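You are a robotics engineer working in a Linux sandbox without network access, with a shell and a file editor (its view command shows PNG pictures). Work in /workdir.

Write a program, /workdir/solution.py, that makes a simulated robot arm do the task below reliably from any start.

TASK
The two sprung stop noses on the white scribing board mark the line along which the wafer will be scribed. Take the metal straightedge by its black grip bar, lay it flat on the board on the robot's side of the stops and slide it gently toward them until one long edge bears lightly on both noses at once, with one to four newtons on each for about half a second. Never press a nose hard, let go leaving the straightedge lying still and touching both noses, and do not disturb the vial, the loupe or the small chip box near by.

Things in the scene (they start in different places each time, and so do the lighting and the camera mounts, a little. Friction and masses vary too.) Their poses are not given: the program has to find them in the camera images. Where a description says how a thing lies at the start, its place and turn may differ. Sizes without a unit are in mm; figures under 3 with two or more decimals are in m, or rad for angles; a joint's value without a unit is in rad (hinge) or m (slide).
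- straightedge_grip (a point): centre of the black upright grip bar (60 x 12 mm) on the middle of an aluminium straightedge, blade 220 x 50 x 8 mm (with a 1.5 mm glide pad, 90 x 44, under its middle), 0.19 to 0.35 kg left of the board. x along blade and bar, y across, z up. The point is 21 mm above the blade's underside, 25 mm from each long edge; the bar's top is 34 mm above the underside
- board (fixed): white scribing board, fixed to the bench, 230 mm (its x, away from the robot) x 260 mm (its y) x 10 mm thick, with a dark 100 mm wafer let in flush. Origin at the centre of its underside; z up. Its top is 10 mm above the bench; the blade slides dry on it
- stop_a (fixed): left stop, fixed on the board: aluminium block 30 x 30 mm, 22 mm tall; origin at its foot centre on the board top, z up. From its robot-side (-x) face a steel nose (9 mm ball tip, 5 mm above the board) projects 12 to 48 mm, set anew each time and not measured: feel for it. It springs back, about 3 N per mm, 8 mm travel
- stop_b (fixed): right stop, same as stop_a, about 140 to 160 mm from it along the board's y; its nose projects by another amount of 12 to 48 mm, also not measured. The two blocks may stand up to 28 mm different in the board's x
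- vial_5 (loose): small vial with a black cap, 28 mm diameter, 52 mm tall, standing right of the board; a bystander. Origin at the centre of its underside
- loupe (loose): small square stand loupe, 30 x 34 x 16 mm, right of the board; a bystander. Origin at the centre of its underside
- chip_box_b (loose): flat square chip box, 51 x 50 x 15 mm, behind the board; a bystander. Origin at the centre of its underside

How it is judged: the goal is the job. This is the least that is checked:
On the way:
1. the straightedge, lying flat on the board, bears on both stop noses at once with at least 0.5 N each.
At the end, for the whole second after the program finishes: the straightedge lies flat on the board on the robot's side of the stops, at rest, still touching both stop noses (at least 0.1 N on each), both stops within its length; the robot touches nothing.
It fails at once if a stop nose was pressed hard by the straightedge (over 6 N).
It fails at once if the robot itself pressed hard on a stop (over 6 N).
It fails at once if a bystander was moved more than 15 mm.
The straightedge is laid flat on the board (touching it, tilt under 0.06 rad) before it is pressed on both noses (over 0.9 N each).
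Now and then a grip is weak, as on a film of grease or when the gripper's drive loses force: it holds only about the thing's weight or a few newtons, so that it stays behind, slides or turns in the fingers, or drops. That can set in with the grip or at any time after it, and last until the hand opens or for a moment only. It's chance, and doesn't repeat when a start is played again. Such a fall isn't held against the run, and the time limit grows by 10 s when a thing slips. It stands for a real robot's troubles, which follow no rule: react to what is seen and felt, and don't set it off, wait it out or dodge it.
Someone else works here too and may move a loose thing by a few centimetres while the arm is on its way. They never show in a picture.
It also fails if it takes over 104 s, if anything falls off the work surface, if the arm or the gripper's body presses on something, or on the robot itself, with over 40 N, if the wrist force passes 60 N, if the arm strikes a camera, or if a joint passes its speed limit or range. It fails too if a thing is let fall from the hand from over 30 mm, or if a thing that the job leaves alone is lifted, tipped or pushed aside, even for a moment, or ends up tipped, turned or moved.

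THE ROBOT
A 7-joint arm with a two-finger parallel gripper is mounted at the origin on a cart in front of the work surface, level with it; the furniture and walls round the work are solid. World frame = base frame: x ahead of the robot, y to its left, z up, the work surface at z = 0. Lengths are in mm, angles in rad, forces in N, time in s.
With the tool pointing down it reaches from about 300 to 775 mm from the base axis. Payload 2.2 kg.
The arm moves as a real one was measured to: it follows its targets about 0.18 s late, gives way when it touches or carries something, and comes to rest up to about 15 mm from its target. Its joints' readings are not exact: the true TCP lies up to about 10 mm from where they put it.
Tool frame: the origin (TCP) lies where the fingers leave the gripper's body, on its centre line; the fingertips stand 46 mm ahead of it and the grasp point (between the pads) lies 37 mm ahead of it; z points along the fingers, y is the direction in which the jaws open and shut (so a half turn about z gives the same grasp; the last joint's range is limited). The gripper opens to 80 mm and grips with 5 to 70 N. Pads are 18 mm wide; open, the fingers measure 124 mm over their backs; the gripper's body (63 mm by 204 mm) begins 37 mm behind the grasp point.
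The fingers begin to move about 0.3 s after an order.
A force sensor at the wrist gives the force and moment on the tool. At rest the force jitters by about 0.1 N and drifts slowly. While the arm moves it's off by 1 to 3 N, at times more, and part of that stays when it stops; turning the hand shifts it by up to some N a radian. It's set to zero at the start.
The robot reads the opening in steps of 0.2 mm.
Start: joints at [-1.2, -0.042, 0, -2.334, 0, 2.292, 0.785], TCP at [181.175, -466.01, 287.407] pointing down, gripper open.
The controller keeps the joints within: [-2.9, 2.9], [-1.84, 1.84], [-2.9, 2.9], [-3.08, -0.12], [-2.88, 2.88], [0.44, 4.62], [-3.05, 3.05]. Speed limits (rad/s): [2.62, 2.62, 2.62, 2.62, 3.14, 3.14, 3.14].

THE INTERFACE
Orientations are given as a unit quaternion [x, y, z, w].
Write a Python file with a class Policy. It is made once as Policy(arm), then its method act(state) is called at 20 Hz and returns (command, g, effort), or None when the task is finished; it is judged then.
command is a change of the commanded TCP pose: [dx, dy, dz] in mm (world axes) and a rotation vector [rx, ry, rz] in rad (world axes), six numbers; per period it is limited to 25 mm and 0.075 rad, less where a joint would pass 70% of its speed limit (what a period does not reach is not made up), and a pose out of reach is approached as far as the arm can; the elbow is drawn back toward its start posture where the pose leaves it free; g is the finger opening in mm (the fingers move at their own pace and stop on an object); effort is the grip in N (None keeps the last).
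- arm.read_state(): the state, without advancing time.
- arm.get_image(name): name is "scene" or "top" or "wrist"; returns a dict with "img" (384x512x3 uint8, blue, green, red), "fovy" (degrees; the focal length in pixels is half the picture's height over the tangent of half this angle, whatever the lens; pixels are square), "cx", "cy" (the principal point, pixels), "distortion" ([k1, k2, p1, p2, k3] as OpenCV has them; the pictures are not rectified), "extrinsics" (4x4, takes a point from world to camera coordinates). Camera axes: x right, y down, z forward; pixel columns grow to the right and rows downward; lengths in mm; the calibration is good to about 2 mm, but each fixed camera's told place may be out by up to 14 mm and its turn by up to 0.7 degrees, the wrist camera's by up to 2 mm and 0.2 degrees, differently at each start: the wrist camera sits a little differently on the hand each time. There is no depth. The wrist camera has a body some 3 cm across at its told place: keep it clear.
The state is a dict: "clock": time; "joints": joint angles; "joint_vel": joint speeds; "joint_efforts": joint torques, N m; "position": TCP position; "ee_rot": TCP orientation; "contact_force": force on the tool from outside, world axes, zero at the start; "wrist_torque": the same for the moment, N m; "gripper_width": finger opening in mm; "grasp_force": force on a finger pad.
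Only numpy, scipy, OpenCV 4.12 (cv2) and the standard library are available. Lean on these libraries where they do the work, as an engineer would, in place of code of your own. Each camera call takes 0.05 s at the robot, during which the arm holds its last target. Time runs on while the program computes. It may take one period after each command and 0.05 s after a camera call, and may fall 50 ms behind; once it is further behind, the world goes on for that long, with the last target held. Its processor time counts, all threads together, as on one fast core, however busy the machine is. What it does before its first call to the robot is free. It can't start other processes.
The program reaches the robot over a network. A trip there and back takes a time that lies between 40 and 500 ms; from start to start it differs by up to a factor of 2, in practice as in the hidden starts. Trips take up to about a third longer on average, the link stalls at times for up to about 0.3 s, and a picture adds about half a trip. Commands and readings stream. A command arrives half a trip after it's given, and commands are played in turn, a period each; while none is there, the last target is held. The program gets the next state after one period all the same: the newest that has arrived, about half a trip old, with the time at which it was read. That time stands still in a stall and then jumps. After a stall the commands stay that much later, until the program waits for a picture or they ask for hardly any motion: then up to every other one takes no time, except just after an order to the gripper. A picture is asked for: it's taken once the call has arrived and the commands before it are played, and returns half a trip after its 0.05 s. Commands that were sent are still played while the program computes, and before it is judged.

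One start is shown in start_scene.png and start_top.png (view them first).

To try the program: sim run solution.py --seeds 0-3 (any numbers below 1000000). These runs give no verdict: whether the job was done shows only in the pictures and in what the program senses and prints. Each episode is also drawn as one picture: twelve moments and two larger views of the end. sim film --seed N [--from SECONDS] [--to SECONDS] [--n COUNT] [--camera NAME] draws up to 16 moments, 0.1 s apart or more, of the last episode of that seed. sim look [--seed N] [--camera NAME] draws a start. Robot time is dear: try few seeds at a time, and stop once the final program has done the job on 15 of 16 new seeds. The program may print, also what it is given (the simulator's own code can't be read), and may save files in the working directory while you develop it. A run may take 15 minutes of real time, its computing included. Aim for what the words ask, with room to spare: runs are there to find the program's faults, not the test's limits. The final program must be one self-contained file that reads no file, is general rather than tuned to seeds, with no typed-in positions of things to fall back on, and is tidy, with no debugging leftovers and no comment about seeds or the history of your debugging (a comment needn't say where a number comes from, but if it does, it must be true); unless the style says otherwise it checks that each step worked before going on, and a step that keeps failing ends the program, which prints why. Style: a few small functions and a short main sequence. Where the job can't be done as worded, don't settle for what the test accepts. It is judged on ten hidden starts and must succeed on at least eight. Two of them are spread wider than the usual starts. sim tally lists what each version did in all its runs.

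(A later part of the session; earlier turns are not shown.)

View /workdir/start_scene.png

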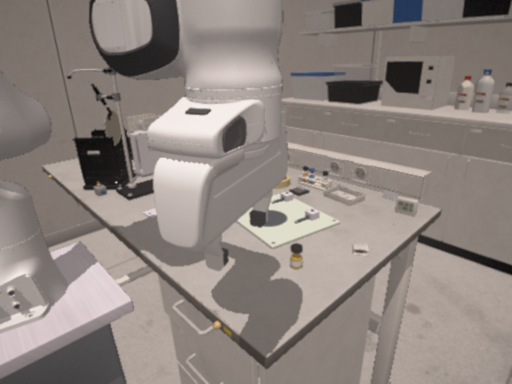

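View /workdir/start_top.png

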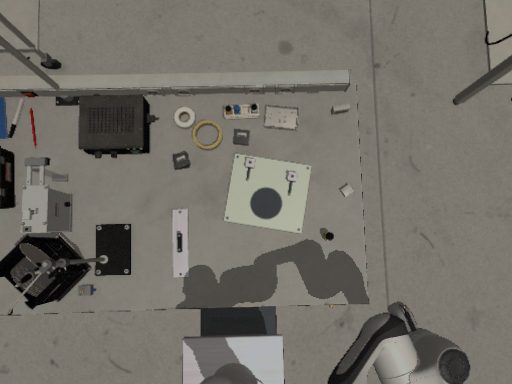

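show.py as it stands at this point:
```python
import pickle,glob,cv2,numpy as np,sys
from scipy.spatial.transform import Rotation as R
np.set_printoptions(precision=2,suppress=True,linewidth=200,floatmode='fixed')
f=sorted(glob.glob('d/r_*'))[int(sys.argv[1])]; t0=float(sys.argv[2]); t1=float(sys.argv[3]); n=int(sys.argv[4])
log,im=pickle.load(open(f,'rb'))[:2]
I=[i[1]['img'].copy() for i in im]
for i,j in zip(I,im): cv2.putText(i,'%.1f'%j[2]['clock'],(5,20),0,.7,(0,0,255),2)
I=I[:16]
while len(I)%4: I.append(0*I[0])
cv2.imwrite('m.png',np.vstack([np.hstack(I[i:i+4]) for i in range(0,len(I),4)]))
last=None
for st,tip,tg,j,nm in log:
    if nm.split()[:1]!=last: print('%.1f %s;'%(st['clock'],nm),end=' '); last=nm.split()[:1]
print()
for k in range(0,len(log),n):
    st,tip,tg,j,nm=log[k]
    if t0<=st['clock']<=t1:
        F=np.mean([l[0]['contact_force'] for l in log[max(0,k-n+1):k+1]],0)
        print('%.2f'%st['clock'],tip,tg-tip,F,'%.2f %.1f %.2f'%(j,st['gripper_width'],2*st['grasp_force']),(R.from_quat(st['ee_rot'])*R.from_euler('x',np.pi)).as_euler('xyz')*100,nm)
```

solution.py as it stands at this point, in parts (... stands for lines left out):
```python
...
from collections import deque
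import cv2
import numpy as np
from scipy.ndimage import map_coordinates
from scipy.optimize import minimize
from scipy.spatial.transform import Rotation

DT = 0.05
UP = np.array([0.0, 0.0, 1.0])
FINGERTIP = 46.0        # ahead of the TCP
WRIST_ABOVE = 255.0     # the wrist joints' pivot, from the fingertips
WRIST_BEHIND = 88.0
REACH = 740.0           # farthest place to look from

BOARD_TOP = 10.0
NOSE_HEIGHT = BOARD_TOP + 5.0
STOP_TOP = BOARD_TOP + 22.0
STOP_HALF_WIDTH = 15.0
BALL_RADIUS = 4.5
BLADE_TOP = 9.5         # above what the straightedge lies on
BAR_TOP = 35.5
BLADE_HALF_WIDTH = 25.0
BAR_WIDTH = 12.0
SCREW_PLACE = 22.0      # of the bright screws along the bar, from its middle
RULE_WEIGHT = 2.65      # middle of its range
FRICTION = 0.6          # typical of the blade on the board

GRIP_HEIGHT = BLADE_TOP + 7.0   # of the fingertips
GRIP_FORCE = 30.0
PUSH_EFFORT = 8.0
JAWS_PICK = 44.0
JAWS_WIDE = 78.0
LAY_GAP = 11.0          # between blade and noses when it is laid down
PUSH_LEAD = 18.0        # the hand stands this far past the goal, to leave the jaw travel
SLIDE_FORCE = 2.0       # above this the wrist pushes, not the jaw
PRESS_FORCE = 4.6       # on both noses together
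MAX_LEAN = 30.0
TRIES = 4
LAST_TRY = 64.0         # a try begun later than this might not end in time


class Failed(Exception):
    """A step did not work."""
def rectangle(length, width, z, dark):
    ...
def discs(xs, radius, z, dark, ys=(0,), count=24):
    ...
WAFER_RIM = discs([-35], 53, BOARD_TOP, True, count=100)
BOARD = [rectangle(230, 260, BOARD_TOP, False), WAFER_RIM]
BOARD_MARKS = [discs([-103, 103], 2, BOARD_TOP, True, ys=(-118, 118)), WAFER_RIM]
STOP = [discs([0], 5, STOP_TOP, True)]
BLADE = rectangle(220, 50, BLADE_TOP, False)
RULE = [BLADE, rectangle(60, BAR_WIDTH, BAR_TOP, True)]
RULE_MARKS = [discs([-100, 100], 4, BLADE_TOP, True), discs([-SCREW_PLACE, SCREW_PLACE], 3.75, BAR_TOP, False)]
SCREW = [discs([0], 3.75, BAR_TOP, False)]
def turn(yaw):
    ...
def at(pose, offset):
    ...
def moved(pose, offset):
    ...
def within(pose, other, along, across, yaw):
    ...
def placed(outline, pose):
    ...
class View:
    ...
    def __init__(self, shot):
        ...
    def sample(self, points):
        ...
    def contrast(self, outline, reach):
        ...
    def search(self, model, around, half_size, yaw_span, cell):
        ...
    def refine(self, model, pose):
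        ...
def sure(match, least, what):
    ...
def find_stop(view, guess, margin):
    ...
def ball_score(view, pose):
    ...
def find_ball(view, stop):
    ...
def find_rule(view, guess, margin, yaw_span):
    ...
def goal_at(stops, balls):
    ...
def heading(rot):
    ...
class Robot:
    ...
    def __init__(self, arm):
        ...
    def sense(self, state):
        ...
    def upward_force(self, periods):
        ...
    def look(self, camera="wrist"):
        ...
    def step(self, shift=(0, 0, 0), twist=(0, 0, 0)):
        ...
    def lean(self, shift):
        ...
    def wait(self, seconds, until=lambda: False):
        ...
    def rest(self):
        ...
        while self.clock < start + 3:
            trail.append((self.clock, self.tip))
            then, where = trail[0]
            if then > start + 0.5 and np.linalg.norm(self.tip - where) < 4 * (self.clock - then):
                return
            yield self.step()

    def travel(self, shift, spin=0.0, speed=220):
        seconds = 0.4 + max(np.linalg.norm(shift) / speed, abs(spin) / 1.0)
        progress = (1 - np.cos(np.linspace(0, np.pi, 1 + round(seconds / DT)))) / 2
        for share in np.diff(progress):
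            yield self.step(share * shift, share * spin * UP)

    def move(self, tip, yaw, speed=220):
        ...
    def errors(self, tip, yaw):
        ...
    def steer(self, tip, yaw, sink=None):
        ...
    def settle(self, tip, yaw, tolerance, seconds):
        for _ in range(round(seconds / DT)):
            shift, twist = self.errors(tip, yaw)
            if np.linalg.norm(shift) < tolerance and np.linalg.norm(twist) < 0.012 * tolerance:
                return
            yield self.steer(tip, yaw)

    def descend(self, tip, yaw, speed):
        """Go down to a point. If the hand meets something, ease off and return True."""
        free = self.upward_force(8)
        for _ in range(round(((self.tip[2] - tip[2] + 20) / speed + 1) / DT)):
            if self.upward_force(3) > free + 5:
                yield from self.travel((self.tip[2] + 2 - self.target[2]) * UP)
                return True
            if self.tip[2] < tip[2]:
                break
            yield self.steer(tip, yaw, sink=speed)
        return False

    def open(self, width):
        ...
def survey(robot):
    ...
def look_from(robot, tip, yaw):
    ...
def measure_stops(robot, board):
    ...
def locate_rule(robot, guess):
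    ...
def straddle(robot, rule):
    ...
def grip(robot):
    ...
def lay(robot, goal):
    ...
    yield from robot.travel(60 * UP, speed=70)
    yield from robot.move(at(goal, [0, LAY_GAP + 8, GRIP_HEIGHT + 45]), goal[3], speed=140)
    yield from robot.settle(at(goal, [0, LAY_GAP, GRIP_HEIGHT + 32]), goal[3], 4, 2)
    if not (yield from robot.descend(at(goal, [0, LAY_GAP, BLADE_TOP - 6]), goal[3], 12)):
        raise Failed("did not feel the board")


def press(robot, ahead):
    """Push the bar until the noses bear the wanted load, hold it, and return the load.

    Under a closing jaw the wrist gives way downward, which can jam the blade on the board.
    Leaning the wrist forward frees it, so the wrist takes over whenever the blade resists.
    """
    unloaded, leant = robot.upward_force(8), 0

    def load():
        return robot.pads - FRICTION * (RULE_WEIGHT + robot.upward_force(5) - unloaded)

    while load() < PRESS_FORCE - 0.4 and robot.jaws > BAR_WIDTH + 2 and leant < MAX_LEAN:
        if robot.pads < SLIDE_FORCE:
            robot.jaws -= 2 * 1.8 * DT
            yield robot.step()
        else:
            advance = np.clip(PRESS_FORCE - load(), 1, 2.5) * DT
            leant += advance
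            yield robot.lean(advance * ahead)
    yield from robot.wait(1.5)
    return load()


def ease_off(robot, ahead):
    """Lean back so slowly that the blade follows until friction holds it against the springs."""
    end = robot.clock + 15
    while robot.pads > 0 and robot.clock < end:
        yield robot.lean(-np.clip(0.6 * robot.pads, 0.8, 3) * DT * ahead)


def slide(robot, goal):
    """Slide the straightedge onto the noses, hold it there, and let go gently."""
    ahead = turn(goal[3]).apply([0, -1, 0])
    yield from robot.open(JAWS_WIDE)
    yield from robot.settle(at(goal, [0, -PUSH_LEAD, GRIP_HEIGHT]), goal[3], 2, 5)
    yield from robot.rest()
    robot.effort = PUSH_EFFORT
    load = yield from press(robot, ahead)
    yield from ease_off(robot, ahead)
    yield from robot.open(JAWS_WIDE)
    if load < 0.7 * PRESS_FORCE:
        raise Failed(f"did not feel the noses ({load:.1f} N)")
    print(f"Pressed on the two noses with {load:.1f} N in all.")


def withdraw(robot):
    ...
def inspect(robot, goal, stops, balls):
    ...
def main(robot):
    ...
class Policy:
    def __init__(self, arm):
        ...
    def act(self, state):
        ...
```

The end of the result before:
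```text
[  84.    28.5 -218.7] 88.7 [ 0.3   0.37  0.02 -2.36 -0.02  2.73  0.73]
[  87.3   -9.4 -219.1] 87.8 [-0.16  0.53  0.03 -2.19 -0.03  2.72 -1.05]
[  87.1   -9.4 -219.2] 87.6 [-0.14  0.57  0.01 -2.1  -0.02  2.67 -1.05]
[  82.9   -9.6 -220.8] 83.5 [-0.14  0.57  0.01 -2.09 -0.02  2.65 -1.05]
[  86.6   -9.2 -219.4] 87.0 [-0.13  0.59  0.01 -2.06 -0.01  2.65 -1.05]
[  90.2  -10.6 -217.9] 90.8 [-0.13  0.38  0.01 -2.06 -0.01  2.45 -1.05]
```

```bash
cd /workdir; sed -i 's/WRIST_ABOVE = 255.0/WRIST_ABOVE = 219.0/' solution.py; cat solution.py wrap.txt > dev.py; sim run dev.py --seeds 110; python3 show.py -1 36 66 6; python3 nose.py 1
```

```text
seed 110: ran (66.6 s, 1.57 s of it while the program computed)
  peaks (forces smoothed over 0.04 s; joint_speed as a share of its limit): {'wrist_N': 11.02, 'joint_speed': 0.52}
  printed:
    offset [290.807  50.34  -13.905  -1.615]
    Pressed on the two noses with 4.4 N in all.
    offset [-2.513 -0.445 -0.759 -0.005]
    The straightedge lies against both noses.
    scores [0.9, 0.79, 0.85, 0.85, 0.91, 0.84, 0.83, 0.83, 0.83, 0.83, 0.89, 0.88, 0.97, 0.9, 0.9, 0.84] leant 12.6 jaws min 48.3 pad max 9.1
seed 110 drawn, picture: /workdir/pics/film_42_110.png
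1 run
0.0 measure_stops/look_from/move/travel; 4.2 measure_stops/look_from/move/rest; 5.0 measure_stops/look_from/move/travel; 6.5 measure_stops/look_from/move/rest; 7.2 measure_stops/look_from/move/travel; 8.7 measure_stops/look_from/move/rest; 9.4 locate_rule/look_from/move/travel; 11.6 locate_rule/look_from/move/rest; 12.3 locate_rule/look_from/move/travel; 13.9 locate_rule/look_from/move/rest; 14.6 straddle/move/travel; 15.7 straddle/move/rest; 16.4 straddle/descend; 18.3 straddle/settle; 19.7 grip/wait; 21.2 lay/travel; 22.4 lay/move/travel; 24.9 lay/move/rest; 25.7 lay/settle; 27.2 lay/descend; 31.2 lay/descend/travel; 31.7 slide/slide/open/wait; 32.9 slide/slide/settle; 35.5 slide/slide/rest; 36.2 slide/slide/press/press u0.0 L-1.60; 54.2 slide/slide/ease_off; 61.1 slide/slide/open/wait; 61.9 withdraw/travel; 63.2 inspect/look_from/move/travel; 64.1 inspect/look_from/move/rest; 64.9 ; 
36.13 [575.04 -68.75  30.29] [6.17 0.02 0.14] [-1.84  1.90  0.13] 78.00 78.1 0.00 [ -0.22  -0.01 173.73] slide/slide/rest
36.74 [575.00 -68.75  30.24] [6.22 0.02 0.18] [-1.82  1.90  0.08] 77.10 78.1 0.00 [ -0.20  -0.01 173.72] slide/slide/press/press u0.0 L-1.57
37.04 [575.03 -68.75  30.28] [6.19 0.02 0.15] [-1.76  1.89  0.11] 76.02 77.9 0.00 [ -0.21  -0.01 173.72] slide/slide/press/press u0.0 L-1.58
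37.34 [575.04 -68.73  30.27] [ 6.17 -0.01  0.15] [-1.79  1.87  0.05] 74.94 76.9 0.00 [ -0.21  -0.01 173.72] slide/slide/press/press u0.0 L-1.54
37.64 [575.02 -68.74  30.25] [6.20 0.00 0.17] [-1.79  1.90  0.05] 73.86 75.8 0.00 [ -0.21  -0.01 173.72] slide/slide/press/press u0.0 L-1.55
37.94 [575.03 -68.73  30.28] [ 6.18 -0.01  0.15] [-1.78  1.92  0.06] 72.78 74.7 0.00 [ -0.21  -0.01 173.72] slide/slide/press/press u0.0 L-1.56
38.24 [575.03 -68.75  30.27] [6.18 0.02 0.16] [-1.77  1.88  0.05] 71.70 73.5 0.00 [ -0.21  -0.01 173.71] slide/slide/press/press u0.0 L-1.55
38.54 [575.02 -68.73  30.26] [6.19 0.00 0.16] [-1.83  1.92  0.03] 70.62 72.6 0.00 [ -0.21  -0.01 173.71] slide/slide/press/press u0.0 L-1.54
38.84 [575.02 -68.69  30.27] [ 6.19 -0.04  0.15] [-1.77  1.96  0.07] 69.54 71.4 0.00 [ -0.21  -0.01 173.72] slide/slide/press/press u0.0 L-1.57
39.14 [575.05 -68.72  30.29] [ 6.16 -0.01  0.13] [-1.82  1.85  0.10] 68.46 70.3 0.00 [ -0.22  -0.01 173.72] slide/slide/press/press u0.0 L-1.57
39.44 [575.02 -68.74  30.26] [6.19 0.01 0.17] [-1.79  1.93  0.12] 67.38 69.4 0.00 [ -0.21  -0.01 173.71] slide/slide/press/press u0.0 L-1.60
39.74 [574.80 -68.80  30.18] [6.41 0.07 0.25] [-2.03  1.84  0.35] 66.30 68.2 0.49 [ -0.11  -0.03 173.69] slide/slide/press/press u0.0 L-1.38
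40.04 [574.29 -68.92  29.99] [6.92 0.18 0.43] [-2.57  2.03  0.76] 65.22 67.1 1.12 [  0.11  -0.08 173.67] slide/slide/press/press u0.0 L-0.98
40.34 [573.74 -69.01  29.78] [7.47 0.27 0.65] [-3.23  2.06  1.52] 64.14 66.2 1.81 [  0.35  -0.13 173.66] slide/slide/press/press u0.0 L-0.78
40.64 [573.24 -69.10  29.57] [8.47 0.45 1.05] [-3.99  2.13  2.01] 63.78 65.0 2.54 [  0.57  -0.18 173.63] slide/slide/press/press u0.5 L-0.37
40.94 [572.74 -69.23  29.39] [9.70 0.70 1.52] [-5.00  2.08  2.76] 63.78 63.9 3.88 [  0.78  -0.24 173.59] slide/slide/press/press u1.2 L0.38
41.24 [572.69 -69.26  29.37] [10.50  0.84  1.83] [-5.94  2.04  4.02] 63.78 63.9 4.36 [  0.79  -0.27 173.53] slide/slide/press/press u2.0 L0.40
41.54 [572.69 -69.26  29.36] [11.24  0.97  2.13] [-5.93  1.84  4.14] 63.78 63.9 4.30 [  0.78  -0.29 173.47] slide/slide/press/press u2.8 L0.30
41.84 [572.72 -69.27  29.40] [11.95  1.09  2.38] [-5.89  1.65  4.08] 63.78 63.9 4.42 [  0.77  -0.32 173.41] slide/slide/press/press u3.5 L0.42
42.14 [572.72 -69.29  29.38] [12.69  1.23  2.68] [-6.10  1.56  4.04] 63.78 63.9 4.71 [  0.76  -0.35 173.34] slide/slide/press/press u4.2 L0.70
42.44 [572.79 -69.30  29.44] [13.36  1.36  2.92] [-6.45  1.43  4.02] 63.78 63.9 5.05 [  0.74  -0.37 173.27] slide/slide/press/press u5.0 L1.06
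42.74 [572.86 -69.26  29.48] [14.03  1.45  3.17] [-6.83  1.26  4.21] 63.78 63.9 5.53 [  0.72  -0.40 173.21] slide/slide/press/press u5.8 L1.37
43.04 [572.97 -69.28  29.56] [14.66  1.58  3.37] [-7.42  1.23  4.74] 63.78 63.9 5.94 [  0.69  -0.42 173.15] slide/slide/press/press u6.5 L1.49
43.34 [575.31 -69.22  30.82] [12.69  1.58  2.26] [-4.08  1.73  0.26] 63.24 63.9 1.33 [  0.06  -0.31 173.08] slide/slide/press/press u6.9 L0.20
43.64 [575.93 -69.15  31.07] [12.07  1.51  2.01] [-3.13  1.92 -0.89] 62.16 63.9 1.45 [ -0.19  -0.27 173.05] slide/slide/press/press u6.9 L0.38
43.94 [575.96 -69.14  31.09] [12.04  1.50  1.99] [-3.22  1.78 -0.85] 61.08 63.0 1.43 [ -0.20  -0.27 173.04] slide/slide/press/press u6.9 L0.43
44.24 [575.99 -69.15  31.11] [12.01  1.51  1.97] [-3.16  1.80 -0.82] 60.00 61.8 1.44 [ -0.21  -0.27 173.04] slide/slide/press/press u6.9 L0.42
44.54 [576.00 -69.14  31.12] [12.00  1.50  1.96] [-3.23  1.74 -0.91] 58.92 60.9 1.44 [ -0.22  -0.28 173.03] slide/slide/press/press u6.9 L0.47
44.84 [576.01 -69.17  31.13] [11.99  1.53  1.95] [-3.20  1.72 -0.74] 57.84 59.8 1.47 [ -0.22  -0.27 173.03] slide/slide/press/press u6.9 L0.35
45.14 [576.02 -69.14  31.13] [11.98  1.50  1.95] [-3.25  1.72 -0.75] 56.76 58.9 1.48 [ -0.22  -0.27 173.02] slide/slide/press/press u6.9 L0.41
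45.44 [576.01 -69.12  31.13] [11.99  1.48  1.95] [-3.30  1.66 -0.72] 55.68 57.7 1.52 [ -0.22  -0.28 173.03] slide/slide/press/press u6.9 L0.41
45.74 [576.01 -69.15  31.14] [11.99  1.51  1.94] [-3.30  1.73 -0.67] 54.60 56.6 1.57 [ -0.22  -0.27 173.02] slide/slide/press/press u6.9 L0.44
46.04 [576.03 -69.13  31.14] [11.97  1.49  1.94] [-3.36  1.64 -0.60] 53.52 55.6 1.64 [ -0.22  -0.28 173.02] slide/slide/press/press u6.9 L0.46
46.34 [576.03 -69.16  31.12] [11.97  1.52  1.96] [-3.45  1.63 -0.56] 52.44 54.5 1.71 [ -0.22  -0.28 173.02] slide/slide/press/press u6.9 L0.50
46.64 [576.03 -69.13  31.13] [11.97  1.49  1.95] [-3.55  1.68 -0.46] 51.36 53.4 1.79 [ -0.22  -0.28 173.02] slide/slide/press/press u6.9 L0.52
46.94 [576.00 -69.17  31.11] [12.00  1.53  1.97] [-3.56  1.60 -0.20] 50.28 52.2 1.86 [ -0.21  -0.28 173.01] slide/slide/press/press u6.9 L0.44
47.24 [576.02 -69.15  31.13] [11.98  1.51  1.95] [-3.66  1.58 -0.18] 49.20 51.3 1.92 [ -0.22  -0.28 173.01] slide/slide/press/press u6.9 L0.49
47.54 [576.02 -69.15  31.14] [12.10  1.53  1.99] [-3.72  1.58 -0.15] 48.30 50.2 2.09 [ -0.22  -0.28 173.02] slide/slide/press/press u7.0 L0.57
47.84 [576.01 -69.15  31.13] [12.83  1.65  2.28] [-5.93  1.42  1.88] 48.30 49.0 5.98 [ -0.22  -0.28 173.01] slide/slide/press/press u7.7 L2.43
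48.14 [576.02 -69.19  31.13] [13.20  1.74  2.42] [-9.99  1.21  5.44] 48.30 48.3 9.03 [ -0.22  -0.28 173.00] slide/slide/press/press u8.1 L3.97
48.44 [576.01 -69.23  31.14] [13.50  1.84  2.53] [-10.85   1.16   6.23] 48.30 48.3 9.12 [ -0.22  -0.29 172.96] slide/slide/press/press u8.4 L3.86
48.74 [576.01 -69.20  31.13] [13.79  1.85  2.66] [-10.87   1.12   6.25] 48.30 48.3 9.11 [ -0.23  -0.30 172.95] slide/slide/press/press u8.7 L3.83
49.04 [576.02 -69.21  31.14] [14.08  1.90  2.76] [-10.82   1.10   6.18] 48.30 48.3 9.10 [ -0.23  -0.31 172.93] slide/slide/press/press u9.0 L3.86
49.34 [576.03 -69.19  31.14] [14.37  1.94  2.88] [-10.87   1.05   6.16] 48.30 48.3 9.10 [ -0.23  -0.32 172.91] slide/slide/press/press u9.3 L3.88
49.64 [576.02 -69.20  31.14] [14.68  1.99  3.00] [-10.81   0.95   6.24] 48.30 48.3 9.10 [ -0.23  -0.33 172.89] slide/slide/press/press u9.6 L3.84
49.94 [576.00 -69.18  31.10] [15.00  2.03  3.15] [-10.71   0.85   6.12] 48.30 48.3 9.09 [ -0.23  -0.34 172.87] slide/slide/press/press u9.9 L3.88
50.24 [576.00 -69.21  31.12] [15.29  2.10  3.24] [-10.68   0.78   6.11] 48.30 48.3 9.04 [ -0.24  -0.35 172.85] slide/slide/press/press u10.2 L3.87
50.54 [576.01 -69.19  31.15] [15.57  2.13  3.33] [-10.56   0.68   5.93] 48.30 48.3 8.95 [ -0.24  -0.36 172.83] slide/slide/press/press u10.5 L3.86
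50.84 [576.03 -69.19  31.16] [15.85  2.18  3.44] [-10.49   0.65   5.77] 48.30 48.3 8.87 [ -0.25  -0.37 172.81] slide/slide/press/press u10.8 L3.91
51.14 [576.02 -69.20  31.14] [16.16  2.24  3.57] [-10.42   0.57   5.66] 48.30 48.3 8.78 [ -0.25  -0.38 172.79] slide/slide/press/press u11.1 L3.89
51.44 [576.02 -69.18  31.14] [16.45  2.26  3.69] [-10.38   0.55   5.49] 48.30 48.3 8.68 [ -0.25  -0.39 172.77] slide/slide/press/press u11.4 L3.89
51.74 [576.02 -69.19  31.16] [16.75  2.32  3.79] [-10.18   0.42   5.33] 48.30 48.3 8.58 [ -0.25  -0.40 172.74] slide/slide/press/press u11.7 L3.89
52.04 [576.03 -69.22  31.16] [17.03  2.40  3.90] [-10.14   0.31   5.18] 48.30 48.3 8.49 [ -0.26  -0.41 172.71] slide/slide/press/press u12.0 L3.88
52.34 [576.06 -69.18  31.20] [17.30  2.41  3.97] [-10.05   0.28   5.08] 48.30 48.3 8.52 [ -0.27  -0.42 172.69] slide/slide/press/press u12.3 L3.91
52.64 [576.18 -69.18  31.21] [17.48  2.45  4.08] [-9.88  0.60  4.34] 48.30 48.3 8.34 [ -0.34  -0.43 172.63] slide/slide/press/press u12.6 L4.16
52.94 [576.20 -69.22  31.25] [17.46  2.49  4.04] [-10.18   0.52   4.50] 48.30 48.3 8.73 [ -0.35  -0.44 172.62] slide/slide/press/press u12.6 L4.42/wait
53.24 [576.21 -69.20  31.24] [17.45  2.47  4.05] [-10.39   0.43   4.68] 48.30 48.3 8.75 [ -0.35  -0.44 172.61] slide/slide/press/press u12.6 L4.41/wait
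53.54 [576.21 -69.20  31.24] [17.45  2.47  4.05] [-10.45   0.44   4.62] 48.30 48.3 8.76 [ -0.35  -0.44 172.60] slide/slide/press/press u12.6 L4.45/wait
53.84 [576.21 -69.19  31.25] [17.45  2.46  4.05] [-10.44   0.38   4.66] 48.30 48.3 8.76 [ -0.36  -0.44 172.61] slide/slide/press/press u12.6 L4.44/wait
54.14 [576.20 -69.23  31.23] [17.46  2.50  4.07] [-10.40   0.37   4.69] 48.30 48.3 8.76 [ -0.35  -0.44 172.60] slide/slide/press/press u12.6 L4.43/wait
54.75 [576.21 -69.20  31.24] [16.56  2.33  3.71] [-10.38   0.31   4.64] 48.30 48.3 8.77 [ -0.35  -0.44 172.60] slide/slide/ease_off
55.05 [576.21 -69.17  31.24] [15.67  2.16  3.36] [-10.40   0.34   4.74] 48.30 48.3 8.77 [ -0.35  -0.44 172.61] slide/slide/ease_off
55.35 [576.20 -69.19  31.24] [14.79  2.04  3.01] [-10.37   0.40   4.71] 48.30 48.3 8.74 [ -0.35  -0.44 172.61] slide/slide/ease_off
55.65 [576.21 -69.21  31.24] [13.90  1.91  2.66] [-10.40   0.58   4.72] 48.30 48.3 8.69 [ -0.35  -0.44 172.60] slide/slide/ease_off
55.95 [576.19 -69.20  31.23] [13.03  1.76  2.32] [-10.31   0.76   4.71] 48.30 48.3 8.65 [ -0.35  -0.44 172.60] slide/slide/ease_off
56.25 [576.22 -69.19  31.27] [12.10  1.61  1.94] [-10.25   0.95   4.68] 48.30 48.3 8.60 [ -0.36  -0.44 172.61] slide/slide/ease_off
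56.55 [576.20 -69.23  31.25] [11.23  1.50  1.61] [-10.28   1.10   4.72] 48.30 48.3 8.56 [ -0.35  -0.44 172.60] slide/slide/ease_off
56.85 [576.15 -69.24  31.23] [10.40  1.37  1.28] [-9.70  1.15  4.14] 48.30 48.3 7.51 [ -0.33  -0.44 172.60] slide/slide/ease_off
57.15 [576.12 -69.25  31.23] [9.55 1.23 0.94] [-8.64  1.13  3.34] 48.30 48.3 6.43 [ -0.31  -0.45 172.60] slide/slide/ease_off
57.45 [576.06 -69.23  31.19] [8.72 1.07 0.62] [-7.57  1.11  2.44] 48.30 48.3 5.35 [ -0.29  -0.46 172.59] slide/slide/ease_off
57.75 [575.96 -69.26  31.12] [7.95 0.97 0.36] [-6.53  1.10  1.67] 48.30 48.3 4.41 [ -0.25  -0.46 172.59] slide/slide/ease_off
58.05 [575.85 -69.28  31.02] [7.34 0.87 0.18] [-5.70  1.19  1.35] 48.30 48.3 3.67 [ -0.20  -0.47 172.59] slide/slide/ease_off
58.35 [575.68 -69.29  30.88] [6.90 0.78 0.07] [-4.96  1.23  1.25] 48.30 48.3 3.01 [ -0.14  -0.49 172.58] slide/slide/ease_off
58.65 [575.63 -69.34  30.86] [ 6.46  0.74 -0.09] [-4.38  1.21  1.05] 48.30 48.3 2.40 [ -0.12  -0.49 172.57] slide/slide/ease_off
58.95 [575.62 -69.29  30.86] [ 6.09  0.63 -0.24] [-3.80  1.28  0.98] 48.30 48.3 1.90 [ -0.11  -0.50 172.58] slide/slide/ease_off
59.25 [575.59 -69.30  30.85] [ 5.80  0.60 -0.36] [-3.42  1.32  0.98] 48.30 48.3 1.49 [ -0.10  -0.50 172.58] slide/slide/ease_off
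59.55 [575.57 -69.27  30.83] [ 5.58  0.53 -0.43] [-3.08  1.29  0.83] 48.30 48.3 1.20 [ -0.09  -0.49 172.59] slide/slide/ease_off
59.85 [575.53 -69.27  30.78] [ 5.38  0.49 -0.47] [-2.74  1.32  0.70] 48.30 48.3 0.82 [ -0.07  -0.48 172.60] slide/slide/ease_off
60.15 [575.39 -68.55  30.32] [ 5.29 -0.27 -0.10] [-2.14  1.59  0.19] 48.30 48.3 0.33 [  0.01  -0.51 172.72] slide/slide/ease_off
60.45 [575.31 -68.34  30.14] [ 5.13 -0.52 -0.01] [-2.10  1.62  0.20] 48.30 48.3 0.26 [  0.03  -0.51 172.75] slide/slide/ease_off
60.75 [575.32 -68.30  30.13] [ 4.88 -0.59 -0.10] [-2.15  1.65  0.31] 48.30 48.3 0.16 [  0.03  -0.52 172.76] slide/slide/ease_off
61.05 [575.18 -68.12  29.89] [ 4.78 -0.81  0.05] [-1.85  1.74  0.10] 48.30 48.3 0.00 [  0.09  -0.53 172.79] slide/slide/ease_off
61.35 [574.98 -68.04  29.74] [ 4.98 -0.89  0.20] [-1.95  1.88  0.09] 78.00 48.3 0.00 [  0.17  -0.55 172.80] slide/slide/open/wait
61.65 [574.95 -68.01  29.73] [ 5.01 -0.93  0.20] [-1.84  1.90  0.12] 78.00 53.8 0.00 [  0.19  -0.56 172.80] slide/slide/open/wait
62.23 [574.95 -68.03  29.73] [ 5.02 -0.90  1.43] [-1.84  1.94  0.08] 78.00 78.1 0.00 [  0.19  -0.56 172.79] withdraw/travel
62.52 [574.91 -68.05  29.73] [ 5.05 -0.89 17.48] [-1.80  1.92  0.10] 78.00 78.1 0.00 [  0.20  -0.56 172.79] withdraw/travel
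62.83 [576.87 -68.29  32.84] [ 3.09 -0.65 36.79] [-1.94  2.00 -0.05] 78.00 78.1 0.00 [  0.39  -0.61 172.80] withdraw/travel
63.12 [580.13 -68.81  54.01] [-0.16 -0.13 25.93] [-1.64  1.10  0.08] 78.00 78.1 0.00 [  0.45  -0.56 172.82] withdraw/travel
63.42 [582.29 -69.15  72.37] [-1.73  0.63 35.71] [-1.93  1.93  0.19] 78.00 78.1 0.00 [  0.31  -0.47 172.84] inspect/look_from/move/travel
63.73 [582.31 -69.06  83.86] [-0.49  1.39 83.16] [-1.53  2.05 -0.25] 78.00 78.1 0.00 [  0.69  -0.54 172.88] inspect/look_from/move/travel
64.03 [583.25 -68.65 138.44] [-0.66  1.50 64.90] [-2.47  2.20  0.11] 78.00 78.1 0.00 [  0.89  -0.43 173.05] inspect/look_from/move/travel
64.33 [582.42 -67.92 192.61] [ 0.19  0.78 11.59] [-2.32  1.24  0.61] 78.00 78.1 0.00 [  0.44  -0.14 173.21] inspect/look_from/move/rest
64.62 [581.52 -67.71 200.20] [1.09 0.57 4.00] [-1.84  2.15  0.35] 78.00 78.1 0.00 [  0.39  -0.11 173.24] inspect/look_from/move/rest
59148.pkl len 31 pressed 1.42 N left 1.18 N
```

```bash
cd /workdir; cat > t5.py <<'E'
import pickle,glob
from solution import *
for f in sorted(glob.glob('d/r_*'))[7:]:
    log,im,S=pickle.load(open(f,'rb'))
    E=[l for l in log if 'ease_off' in l[4]]
    if not E: continue
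    g=goal_at([s[2] for s in S if s[0]=='a stop'][:2],[np.array(s[2]) for s in S if s[0]=='a nose'])
    a=turn(g[3]).apply([0,-1,0]); l=E[-1]
    print('%.1f'%((l[1]-g[:3])@a-l[0]['gripper_width']/2+6),end=' ')
E
python3 t5.py
```

```text
-1.6 -0.9 -2.5 -0.3 0.6 -1.7 -2.2 -0.9 -2.1 -3.1 -3.1 -0.6
```

```bash
cd /workdir; python3 - <<'E'
s=open('solution.py').read()
def rep(a,b):
    global s
    assert s.count(a)==1,a
    s=s.replace(a,b)
def block(a,b,new):
    global s
    i=s.index(a); j=s.index(b,i); s=s[:i]+new+s[j:]
rep('PUSH_EFFORT = 8.0','PUSH_EFFORT = 5.0       # caps the push of one jaw at twice this')
rep('SLIDE_FORCE =','PUSH_TILT = 0.08        # fingertips leading, so that they push low on the bar and do not tip it\nSLIDE_FORCE =')
rep('MAX_LEAN = 30.0','MAX_LEAN = 30.0         # of the fingertips\' target')
block('    def travel','    def descend','''    def travel(self, shift, twist=np.zeros(3), speed=220):
        seconds = 0.4 + max(np.linalg.norm(shift) / speed, np.linalg.norm(twist) / TURN_SPEED)
        progress = (1 - np.cos(np.linspace(0, np.pi, 1 + round(seconds / DT)))) / 2
        for share in np.diff(progress):
            yield self.step(share * shift, share * twist)

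    def move(self, tip, yaw, speed=220):
        yield from self.travel(tip - self.target, (yaw - heading(self.target_rot)) * UP, speed)
        yield from self.rest()

    def errors(self, tip, yaw, tilt):
        wanted = Rotation.from_euler("xyz", [np.pi - tilt, 0, yaw])
        return tip - self.tip, (wanted * self.rot.inv()).as_rotvec()

    def steer(self, shift, twist, sink=None):
        """One period of trimming away the arm's sag; with a sinking speed, only sideways."""
        velocity = np.clip(0.9 * shift, -12, 12)
        if sink:
            velocity[2] = -sink
        return self.step(DT * velocity, DT * 0.9 * twist)

    def settle(self, tip, yaw, tolerance, seconds, tilt=0.0):
        for _ in range(round(seconds / DT)):
            shift, twist = self.errors(tip, yaw, tilt)
            if np.linalg.norm(shift) < tolerance and np.linalg.norm(twist) < 0.012 * tolerance:
                return
            yield self.steer(shift, twist)

''')
rep('self.steer(tip, yaw, sink=speed)','self.steer(*self.errors(tip, yaw, 0.0), sink=speed)')
rep('REACH =','TURN_SPEED = 1.0\nREACH =')
rep('def press(robot, ahead):','def press(robot, goal, ahead):')
rep('''            robot.jaws -= 2 * 1.8 * DT
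''','''            to_go = (goal[:3] - robot.tip) @ ahead + (robot.width - BAR_WIDTH) / 2
            robot.jaws -= 2 * np.clip(0.5 * (to_go - CREEP_ZONE), 0.5, 2) * DT
''')
rep('SLIDE_FORCE =','CREEP_ZONE = 4.0        # the noses may come this much sooner than the pictures say\nSLIDE_FORCE =')
block('def ease_off','def slide','''def ease_off(robot, ahead):
    """Unload so slowly that the blade follows until friction holds it against the springs."""
    end = robot.clock + 8
    while robot.pads > 1.5 * SLIDE_FORCE and robot.clock < end:
        yield robot.lean(-3 * DT * ahead)
    while robot.pads > 0 and robot.jaws < JAWS_WIDE:
        robot.jaws += 2 * 0.6 * DT
        yield robot.step()


''')
rep('''    ahead = turn(goal[3]).apply([0, -1, 0])
    yield from robot.open(JAWS_WIDE)
    yield from robot.settle(at(goal, [0, -PUSH_LEAD, GRIP_HEIGHT]), goal[3], 2, 5)
''','''    ahead = turn(goal[3]).apply([0, -1, 0])
    stand = at(goal, [0, -PUSH_LEAD, GRIP_HEIGHT + 1.5])
    yield from robot.open(JAWS_WIDE)
    yield from robot.travel(0.7 * ((stand - robot.tip) @ ahead) * ahead, PUSH_TILT * np.cross(ahead, UP), 50)
    yield from robot.rest()
    yield from robot.settle(stand, goal[3], 2, 4, PUSH_TILT)
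''')
rep('press(robot, ahead)','press(robot, goal, ahead)')
open('solution.py','w').write(s)
s=open('wrap.txt').read()
rep('def press(robot,goal):','def press(robot,*a):'); rep('_press(robot,goal)','_press(robot,*a)')
open('wrap.txt','w').write(s)
E
cat solution.py wrap.txt > dev.py; sim run dev.py --seeds 110; python3 show.py -1 31 66 7; python3 nose.py 1
```

```text
seed 110: ran (68.37 s, 1.53 s of it while the program computed)
  peaks (forces smoothed over 0.04 s; joint_speed as a share of its limit): {'wrist_N': 7.14, 'joint_speed': 0.52}
  printed:
    offset [290.323  52.146 -13.856  -1.609]
    Pressed on the two noses with 4.4 N in all.
    offset [-1.261 -0.421 -0.815 -0.002]
    The straightedge lies against both noses.
    scores [0.9, 0.79, 0.85, 0.85, 0.91, 0.84, 0.82, 0.84, 0.84, 0.82, 0.89, 0.88, 0.96, 0.89, 0.89, 0.84] leant 12.6 jaws min 53.5 pad max 6.2
seed 110 drawn, picture: /workdir/pics/film_43_110.png
1 run
0.0 measure_stops/look_from/move/travel; 4.2 measure_stops/look_from/move/rest; 5.0 measure_stops/look_from/move/travel; 6.4 measure_stops/look_from/move/rest; 7.2 measure_stops/look_from/move/travel; 8.6 measure_stops/look_from/move/rest; 9.3 locate_rule/look_from/move/travel; 11.5 locate_rule/look_from/move/rest; 12.2 locate_rule/look_from/move/travel; 13.8 locate_rule/look_from/move/rest; 14.6 straddle/move/travel; 15.6 straddle/move/rest; 16.4 straddle/descend; 18.3 straddle/settle; 19.6 grip/wait; 21.1 lay/travel; 22.3 lay/move/travel; 24.8 lay/move/rest; 25.6 lay/settle; 27.1 lay/descend; 31.1 lay/descend/travel; 31.6 slide/slide/open/wait; 32.8 slide/slide/travel; 33.5 slide/slide/rest; 34.3 slide/slide/settle; 35.6 slide/slide/rest; 36.4 slide/slide/press/press u0.0 L-1.59; 57.3 slide/slide/ease_off; 62.9 slide/slide/open/wait; 63.6 withdraw/travel; 64.9 inspect/look_from/move/travel; 65.9 inspect/look_from/move/rest; 66.6 ; 
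31.04 [547.07 -72.30  27.63] [10.66 -1.78 -6.25] [-3.79  2.62  1.17] 0.00 11.9 60.01 [  0.07  -0.05 172.36] lay/descend
31.39 [547.10 -72.22  27.45] [10.64 -1.87 -0.06] [-5.03  2.81  3.60] 0.00 11.9 60.02 [  0.06  -0.01 172.31] lay/descend/travel
31.74 [547.13 -72.23  27.47] [10.61 -1.86  2.12] [-5.61  2.90  4.90] 78.00 11.9 60.02 [  0.05  -0.01 172.24] slide/slide/open/wait
32.09 [547.26 -72.16  27.51] [10.47 -1.93  2.08] [-5.24  2.87  3.77] 78.00 12.6 0.63 [  0.02  -0.02 172.18] slide/slide/open/wait
32.44 [550.13 -73.00  29.18] [ 7.60 -1.09  0.40] [-1.74  1.97  0.13] 78.00 44.9 0.00 [ -0.61   0.14 172.44] slide/slide/open/wait
32.79 [550.12 -72.95  29.17] [ 7.81 -1.11  0.42] [-1.84  2.01  0.06] 78.00 76.9 0.00 [ -0.61   0.13 172.45] slide/slide/travel
33.14 [550.21 -72.96  29.20] [17.48  0.41  0.39] [-1.82  2.02  0.05] 78.00 78.1 0.00 [ -0.65   0.13 172.44] slide/slide/travel
33.49 [557.63 -73.61  31.33] [18.13  2.31 -1.75] [-1.96  1.98  0.44] 78.00 78.1 0.00 [ -4.18   0.61 172.40] slide/slide/travel
33.84 [566.18 -71.84  30.51] [ 9.57  0.54 -0.92] [-1.55  1.97  0.42] 78.00 78.1 0.00 [ -8.00   0.94 172.47] slide/slide/rest
34.19 [567.13 -71.66  30.41] [ 8.62  0.36 -0.82] [-1.95  2.08 -0.01] 78.00 78.1 0.00 [ -8.24   0.94 172.47] slide/slide/rest
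34.54 [567.14 -71.70  30.41] [10.93  1.36 -0.34] [-1.81  1.99 -0.05] 78.00 78.1 0.00 [ -8.25   0.92 172.46] slide/slide/settle
34.89 [569.07 -71.25  31.10] [11.46  1.99 -0.56] [-1.97  2.11  0.25] 78.00 78.1 0.00 [ -8.57   0.86 172.42] slide/slide/settle
35.24 [572.15 -70.23  31.36] [ 9.92  1.76 -0.53] [-1.98  1.93 -0.13] 78.00 78.1 0.00 [ -8.98   0.75 172.40] slide/slide/settle
35.59 [574.45 -69.59  31.37] [ 8.31  1.66 -0.27] [-1.69  1.83  0.09] 78.00 78.1 0.00 [ -9.28   0.67 172.38] slide/slide/settle
35.94 [575.87 -69.18  31.38] [ 6.89  1.25 -0.29] [-1.73  1.80  0.00] 78.00 78.1 0.00 [ -9.46   0.61 172.37] slide/slide/rest
36.29 [576.08 -69.19  31.31] [ 6.67  1.25 -0.22] [-1.79  1.80  0.01] 78.00 78.1 0.00 [ -9.48   0.59 172.36] slide/slide/rest
36.93 [576.08 -69.18  31.30] [ 6.68  1.25 -0.21] [-1.86  1.85  0.03] 76.80 78.1 0.00 [ -9.49   0.57 172.36] slide/slide/press/press u0.0 L-1.60
37.28 [576.07 -69.20  31.30] [ 6.68  1.27 -0.20] [-1.78  1.87  0.05] 75.40 77.6 0.00 [ -9.49   0.56 172.36] slide/slide/press/press u0.0 L-1.61
37.63 [576.11 -69.20  31.33] [ 6.65  1.26 -0.24] [-1.81  1.87  0.03] 74.00 76.0 0.00 [ -9.50   0.55 172.35] slide/slide/press/press u0.0 L-1.59
37.98 [576.10 -69.17  31.31] [ 6.66  1.24 -0.21] [-1.84  1.84  0.00] 72.60 74.7 0.00 [ -9.50   0.54 172.35] slide/slide/press/press u0.0 L-1.58
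38.33 [576.09 -69.21  31.32] [ 6.66  1.28 -0.22] [-1.80  1.91 -0.02] 71.20 73.3 0.00 [ -9.50   0.53 172.34] slide/slide/press/press u0.0 L-1.56
38.68 [576.08 -69.23  31.30] [ 6.68  1.30 -0.21] [-1.84  1.79  0.02] 69.80 71.9 0.00 [ -9.50   0.52 172.34] slide/slide/press/press u0.0 L-1.57
39.03 [576.08 -69.21  31.29] [ 6.68  1.27 -0.20] [-1.87  1.89  0.03] 68.40 70.5 0.03 [ -9.50   0.51 172.35] slide/slide/press/press u0.0 L-1.58
39.38 [575.56 -69.11  31.02] [7.20 1.18 0.08] [-2.95  1.31  0.89] 67.00 69.2 1.64 [ -9.26   0.44 172.41] slide/slide/press/press u0.0 L-0.73
39.73 [574.90 -69.04  30.68] [8.35 1.19 0.61] [-3.93  0.55  1.78] 66.40 67.8 2.70 [ -8.97   0.34 172.46] slide/slide/press/press u0.5 L-0.17
40.08 [574.34 -69.05  30.39] [9.78 1.32 1.24] [-5.29  0.40  2.94] 66.40 66.4 4.48 [ -8.72   0.26 172.46] slide/slide/press/press u1.4 L0.81
40.43 [574.37 -69.07  30.42] [10.61  1.48  1.55] [-6.22  0.42  3.70] 66.40 66.4 4.71 [ -8.74   0.21 172.45] slide/slide/press/press u2.2 L0.88
40.78 [574.34 -69.07  30.39] [11.50  1.62  1.92] [-6.26  0.51  3.89] 66.40 66.4 4.71 [ -8.75   0.17 172.45] slide/slide/press/press u3.1 L0.81
41.13 [574.35 -69.04  30.41] [12.36  1.72  2.24] [-6.25  0.58  4.01] 66.40 66.4 4.72 [ -8.76   0.12 172.45] slide/slide/press/press u4.0 L0.73
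41.48 [574.34 -69.10  30.39] [13.24  1.91  2.60] [-6.34  0.74  4.22] 66.40 66.4 4.88 [ -8.77   0.08 172.44] slide/slide/press/press u4.9 L0.71
41.83 [574.37 -69.10  30.41] [14.07  2.04  2.91] [-6.61  0.83  4.24] 66.40 66.4 5.21 [ -8.79   0.03 172.42] slide/slide/press/press u5.8 L1.05
42.18 [574.39 -69.14  30.43] [14.92  2.22  3.23] [-6.94  0.91  4.34] 66.40 66.4 5.53 [ -8.81  -0.01 172.40] slide/slide/press/press u6.6 L1.28
42.53 [576.65 -68.19  31.59] [13.27  1.36  2.31] [-4.75  1.26  1.15] 66.00 66.4 1.31 [ -9.46   0.00 172.48] slide/slide/press/press u7.2 L-0.15
42.88 [577.86 -67.61  32.11] [12.07  0.79  1.79] [-3.05  1.36 -1.05] 64.86 66.4 1.56 [ -9.85   0.00 172.52] slide/slide/press/press u7.2 L0.56
43.23 [577.86 -67.55  32.06] [12.06  0.73  1.84] [-3.17  1.53 -0.84] 63.87 65.5 1.38 [ -9.85  -0.01 172.51] slide/slide/press/press u7.2 L0.37
43.58 [577.85 -67.53  32.03] [12.07  0.71  1.87] [-3.13  1.50 -0.87] 63.10 64.3 1.38 [ -9.86  -0.01 172.51] slide/slide/press/press u7.2 L0.33
43.93 [577.85 -67.43  31.98] [12.07  0.61  1.92] [-3.15  1.48 -0.92] 62.49 63.4 1.37 [ -9.85  -0.02 172.52] slide/slide/press/press u7.2 L0.35
44.25 [577.84 -67.39  31.94] [12.09  0.57  1.97] [-3.14  1.53 -0.96] 62.02 62.7 1.37 [ -9.85  -0.03 172.52] slide/slide/press/press u7.2 L0.37
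44.63 [577.84 -67.37  31.92] [12.08  0.55  1.98] [-3.09  1.58 -1.01] 61.64 62.3 1.35 [ -9.86  -0.03 172.52] slide/slide/press/press u7.2 L0.39
44.98 [577.83 -67.39  31.91] [12.09  0.56  1.99] [-3.10  1.53 -0.99] 61.29 61.8 1.35 [ -9.85  -0.03 172.52] slide/slide/press/press u7.2 L0.36
45.33 [577.83 -67.38  31.89] [12.09  0.56  2.01] [-3.10  1.42 -1.02] 60.94 61.6 1.34 [ -9.86  -0.04 172.51] slide/slide/press/press u7.2 L0.38
45.68 [577.83 -67.39  31.89] [12.09  0.57  2.01] [-3.07  1.53 -1.06] 60.59 61.1 1.33 [ -9.86  -0.04 172.51] slide/slide/press/press u7.2 L0.38
46.03 [577.84 -67.32  31.88] [12.08  0.50  2.02] [-3.04  1.49 -1.01] 60.24 60.9 1.32 [ -9.86  -0.04 172.52] slide/slide/press/press u7.2 L0.36
46.38 [577.85 -67.31  31.86] [12.07  0.49  2.04] [-3.02  1.53 -0.98] 59.89 60.5 1.32 [ -9.86  -0.04 172.52] slide/slide/press/press u7.2 L0.34
46.73 [577.83 -67.30  31.83] [12.09  0.48  2.07] [-3.04  1.56 -1.06] 59.54 60.2 1.31 [ -9.86  -0.05 172.52] slide/slide/press/press u7.2 L0.35
47.08 [577.81 -67.32  31.80] [12.11  0.50  2.10] [-3.07  1.53 -1.04] 59.19 59.8 1.30 [ -9.86  -0.05 172.51] slide/slide/press/press u7.2 L0.36
47.43 [577.85 -67.27  31.82] [12.07  0.45  2.08] [-2.99  1.52 -1.05] 58.84 59.3 1.29 [ -9.86  -0.05 172.52] slide/slide/press/press u7.2 L0.37
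47.78 [577.85 -67.28  31.80] [12.08  0.45  2.11] [-3.05  1.49 -1.17] 58.49 59.1 1.29 [ -9.86  -0.05 172.51] slide/slide/press/press u7.2 L0.42
48.13 [577.86 -67.26  31.79] [12.07  0.44  2.11] [-3.02  1.61 -1.15] 58.14 58.6 1.28 [ -9.86  -0.05 172.52] slide/slide/press/press u7.2 L0.41
48.48 [577.82 -67.27  31.74] [12.10  0.45  2.16] [-3.13  1.56 -1.15] 57.79 58.4 1.29 [ -9.85  -0.05 172.52] slide/slide/press/press u7.2 L0.41
48.83 [577.87 -67.24  31.78] [12.06  0.42  2.13] [-3.10  1.62 -1.10] 57.44 57.9 1.28 [ -9.86  -0.05 172.52] slide/slide/press/press u7.2 L0.40
49.18 [577.87 -67.25  31.79] [12.06  0.43  2.11] [-3.10  1.58 -1.11] 57.09 57.7 1.30 [ -9.87  -0.05 172.52] slide/slide/press/press u7.2 L0.42
49.53 [577.86 -67.24  31.78] [12.07  0.42  2.13] [-3.07  1.65 -1.09] 56.74 57.2 1.30 [ -9.86  -0.06 172.52] slide/slide/press/press u7.2 L0.44
49.88 [577.85 -67.24  31.76] [12.07  0.41  2.14] [-3.11  1.65 -1.11] 56.39 57.0 1.30 [ -9.86  -0.06 172.52] slide/slide/press/press u7.2 L0.44
50.23 [577.87 -67.21  31.76] [12.05  0.38  2.14] [-3.10  1.68 -1.11] 56.04 56.6 1.31 [ -9.86  -0.06 172.52] slide/slide/press/press u7.2 L0.41
50.58 [577.88 -67.23  31.78] [12.04  0.40  2.13] [-3.01  1.64 -1.19] 55.69 56.3 1.32 [ -9.87  -0.06 172.51] slide/slide/press/press u7.2 L0.48
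50.93 [577.86 -67.19  31.74] [12.07  0.37  2.16] [-3.07  1.60 -1.18] 55.34 55.9 1.32 [ -9.86  -0.06 172.52] slide/slide/press/press u7.2 L0.45
51.28 [577.90 -67.18  31.77] [12.03  0.36  2.13] [-3.07  1.62 -1.08] 54.99 55.6 1.29 [ -9.87  -0.06 172.52] slide/slide/press/press u7.2 L0.36
51.63 [577.89 -67.19  31.76] [12.03  0.37  2.15] [-3.05  1.72 -1.14] 54.64 55.2 1.28 [ -9.87  -0.06 172.52] slide/slide/press/press u7.2 L0.43
51.98 [577.86 -67.21  31.74] [12.06  0.39  2.16] [-3.10  1.60 -1.15] 54.29 55.0 1.37 [ -9.86  -0.06 172.52] slide/slide/press/press u7.2 L0.46
52.33 [577.84 -67.20  31.71] [12.08  0.38  2.19] [-3.12  1.42 -1.11] 53.94 54.5 1.41 [ -9.86  -0.06 172.54] slide/slide/press/press u7.2 L0.49
52.68 [577.85 -67.22  31.70] [12.08  0.39  2.20] [-3.44  1.34 -1.02] 53.59 54.3 1.97 [ -9.85  -0.06 172.55] slide/slide/press/press u7.2 L0.89
53.03 [577.83 -67.18  31.66] [12.84  0.47  2.53] [-4.04  1.18 -0.71] 53.54 53.8 2.68 [ -9.85  -0.06 172.56] slide/slide/press/press u8.0 L1.40
53.38 [577.84 -67.22  31.68] [13.69  0.65  2.85] [-4.79  1.09 -0.47] 53.54 53.6 3.22 [ -9.86  -0.09 172.56] slide/slide/press/press u8.9 L1.88
53.73 [577.86 -67.21  31.69] [14.54  0.76  3.18] [-4.92  1.17 -0.42] 53.54 53.6 3.16 [ -9.88  -0.13 172.56] slide/slide/press/press u9.8 L1.90
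54.08 [578.12 -67.28  31.82] [15.09  0.97  3.37] [-5.20  1.29 -0.67] 53.54 53.6 3.80 [-10.02  -0.13 172.55] slide/slide/press/press u10.6 L2.49
54.43 [578.34 -67.24  31.92] [15.47  1.02  3.50] [-5.87  1.30 -0.51] 53.54 53.6 4.49 [-10.13  -0.14 172.57] slide/slide/press/press u11.2 L3.12
54.78 [578.48 -67.25  32.00] [15.78  1.09  3.60] [-6.47  1.17 -0.20] 53.54 53.6 4.99 [-10.21  -0.17 172.57] slide/slide/press/press u11.6 L3.47
55.13 [578.62 -67.24  32.08] [15.98  1.15  3.66] [-6.94  1.25 -0.02] 53.54 53.6 5.39 [-10.29  -0.21 172.58] slide/slide/press/press u12.0 L3.75
55.48 [578.69 -67.25  32.12] [16.26  1.20  3.75] [-7.23  1.19  0.10] 53.54 53.6 5.68 [-10.34  -0.24 172.57] slide/slide/press/press u12.3 L3.98
55.83 [578.79 -67.27  32.17] [16.46  1.27  3.81] [-7.43  1.23  0.24] 53.54 53.6 5.98 [-10.39  -0.27 172.57] slide/slide/press/press u12.6 L4.21/wait
56.18 [578.87 -67.22  32.22] [16.37  1.22  3.77] [-7.84  1.28  0.36] 53.54 53.6 6.21 [-10.44  -0.30 172.57] slide/slide/press/press u12.6 L4.38/wait
56.53 [578.89 -67.25  32.24] [16.36  1.25  3.75] [-7.86  1.23  0.37] 53.54 53.6 6.21 [-10.44  -0.30 172.56] slide/slide/press/press u12.6 L4.40/wait
56.88 [578.86 -67.23  32.23] [16.39  1.23  3.76] [-7.82  1.18  0.37] 53.54 53.6 6.21 [-10.44  -0.30 172.57] slide/slide/press/press u12.6 L4.41/wait
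57.23 [578.85 -67.21  32.20] [16.39  1.21  3.79] [-7.92  1.19  0.38] 53.54 53.6 6.21 [-10.44  -0.31 172.57] slide/slide/press/press u12.6 L4.38/wait
57.90 [578.87 -67.25  32.23] [15.49  1.11  3.41] [-7.87  1.17  0.33] 53.54 53.6 6.21 [-10.44  -0.30 172.56] slide/slide/ease_off
58.25 [578.87 -67.26  32.22] [14.45  0.97  3.01] [-7.85  1.19  0.39] 53.54 53.6 6.23 [-10.44  -0.30 172.56] slide/slide/ease_off
58.60 [578.73 -67.24  31.96] [13.55  0.78  2.86] [-8.05  1.06  0.65] 53.54 53.6 6.58 [-10.40  -0.32 172.56] slide/slide/ease_off
58.95 [578.66 -67.29  31.84] [12.59  0.67  2.58] [-8.34  1.08  1.10] 53.54 53.6 6.80 [-10.38  -0.32 172.55] slide/slide/ease_off
59.30 [578.66 -67.25  31.82] [11.55  0.48  2.20] [-8.53  1.10  1.52] 53.54 53.6 6.88 [-10.38  -0.32 172.56] slide/slide/ease_off
59.65 [578.61 -67.24  31.78] [10.56  0.30  1.83] [-8.54  1.02  1.74] 53.54 53.6 6.77 [-10.37  -0.33 172.56] slide/slide/ease_off
60.00 [578.63 -67.24  31.81] [9.50 0.14 1.39] [-8.19  0.97  1.85] 53.54 53.6 6.23 [-10.36  -0.33 172.56] slide/slide/ease_off
60.35 [578.54 -67.28  31.75] [8.56 0.02 1.04] [-7.35  0.83  1.72] 53.54 53.6 5.27 [-10.33  -0.34 172.55] slide/slide/ease_off
60.70 [578.49 -67.24  31.72] [ 7.56 -0.18  0.66] [-6.39  0.62  1.64] 53.54 53.6 4.29 [-10.30  -0.35 172.56] slide/slide/ease_off
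61.05 [578.41 -67.22  31.67] [ 6.61 -0.37  0.31] [-5.27  0.65  1.47] 53.54 53.6 3.25 [-10.27  -0.36 172.56] slide/slide/ease_off
61.40 [578.31 -67.26  31.63] [ 6.41 -0.37  0.24] [-4.32  0.81  1.38] 53.84 53.6 2.22 [-10.23  -0.37 172.55] slide/slide/ease_off
61.75 [578.32 -67.26  31.63] [ 6.40 -0.37  0.24] [-3.57  0.90  1.20] 54.26 53.6 1.48 [-10.23  -0.37 172.55] slide/slide/ease_off
62.10 [578.35 -67.22  31.65] [ 6.37 -0.41  0.21] [-2.88  1.34  0.83] 54.68 54.0 0.91 [-10.24  -0.37 172.56] slide/slide/ease_off
62.45 [578.33 -67.25  31.64] [ 6.39 -0.38  0.22] [-2.28  1.63  0.45] 55.10 54.5 0.39 [-10.24  -0.37 172.55] slide/slide/ease_off
62.80 [578.32 -67.26  31.63] [ 6.40 -0.37  0.24] [-1.79  1.80  0.07] 55.52 55.0 0.00 [-10.23  -0.37 172.55] slide/slide/ease_off
63.15 [578.33 -67.25  31.63] [ 6.40 -0.37  0.23] [-1.70  1.83 -0.05] 78.00 55.2 0.00 [-10.23  -0.37 172.55] slide/slide/open/wait
63.50 [578.34 -67.25  31.63] [ 6.38 -0.38  0.24] [-1.70  1.88 -0.01] 78.00 65.7 0.00 [-10.24  -0.37 172.56] slide/slide/open/wait
64.13 [578.35 -67.24  31.64] [ 6.37 -0.39  7.54] [-1.72  1.88 -0.02] 78.00 78.1 0.00 [-10.24  -0.36 172.56] withdraw/travel
64.48 [580.10 -67.48  32.84] [ 4.62 -0.15 31.74] [-1.83  1.96 -0.06] 78.00 78.1 0.00 [-10.54  -0.28 172.55] withdraw/travel
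64.83 [584.46 -68.00  51.73] [ 0.26  0.38 29.83] [-2.05  1.92 -0.25] 78.00 78.1 0.00 [-10.64  -0.25 172.68] withdraw/travel
65.18 [587.67 -68.41  74.50] [-3.42  0.91 35.08] [-2.06  1.63  0.36] 78.00 78.1 0.00 [-10.80  -0.17 172.84] inspect/look_from/move/travel
65.53 [588.32 -68.40  91.64] [-5.19  1.20 84.86] [-1.83  1.59 -0.54] 78.00 78.1 0.00 [-10.41  -0.28 172.98] inspect/look_from/move/travel
65.88 [588.01 -68.11 161.20] [-5.36  1.05 43.01] [-1.65  2.45 -0.75] 78.00 78.1 0.00 [-10.40  -0.14 173.46] inspect/look_from/move/rest
02251.pkl len 31 pressed 1.96 N left 1.07 N
```

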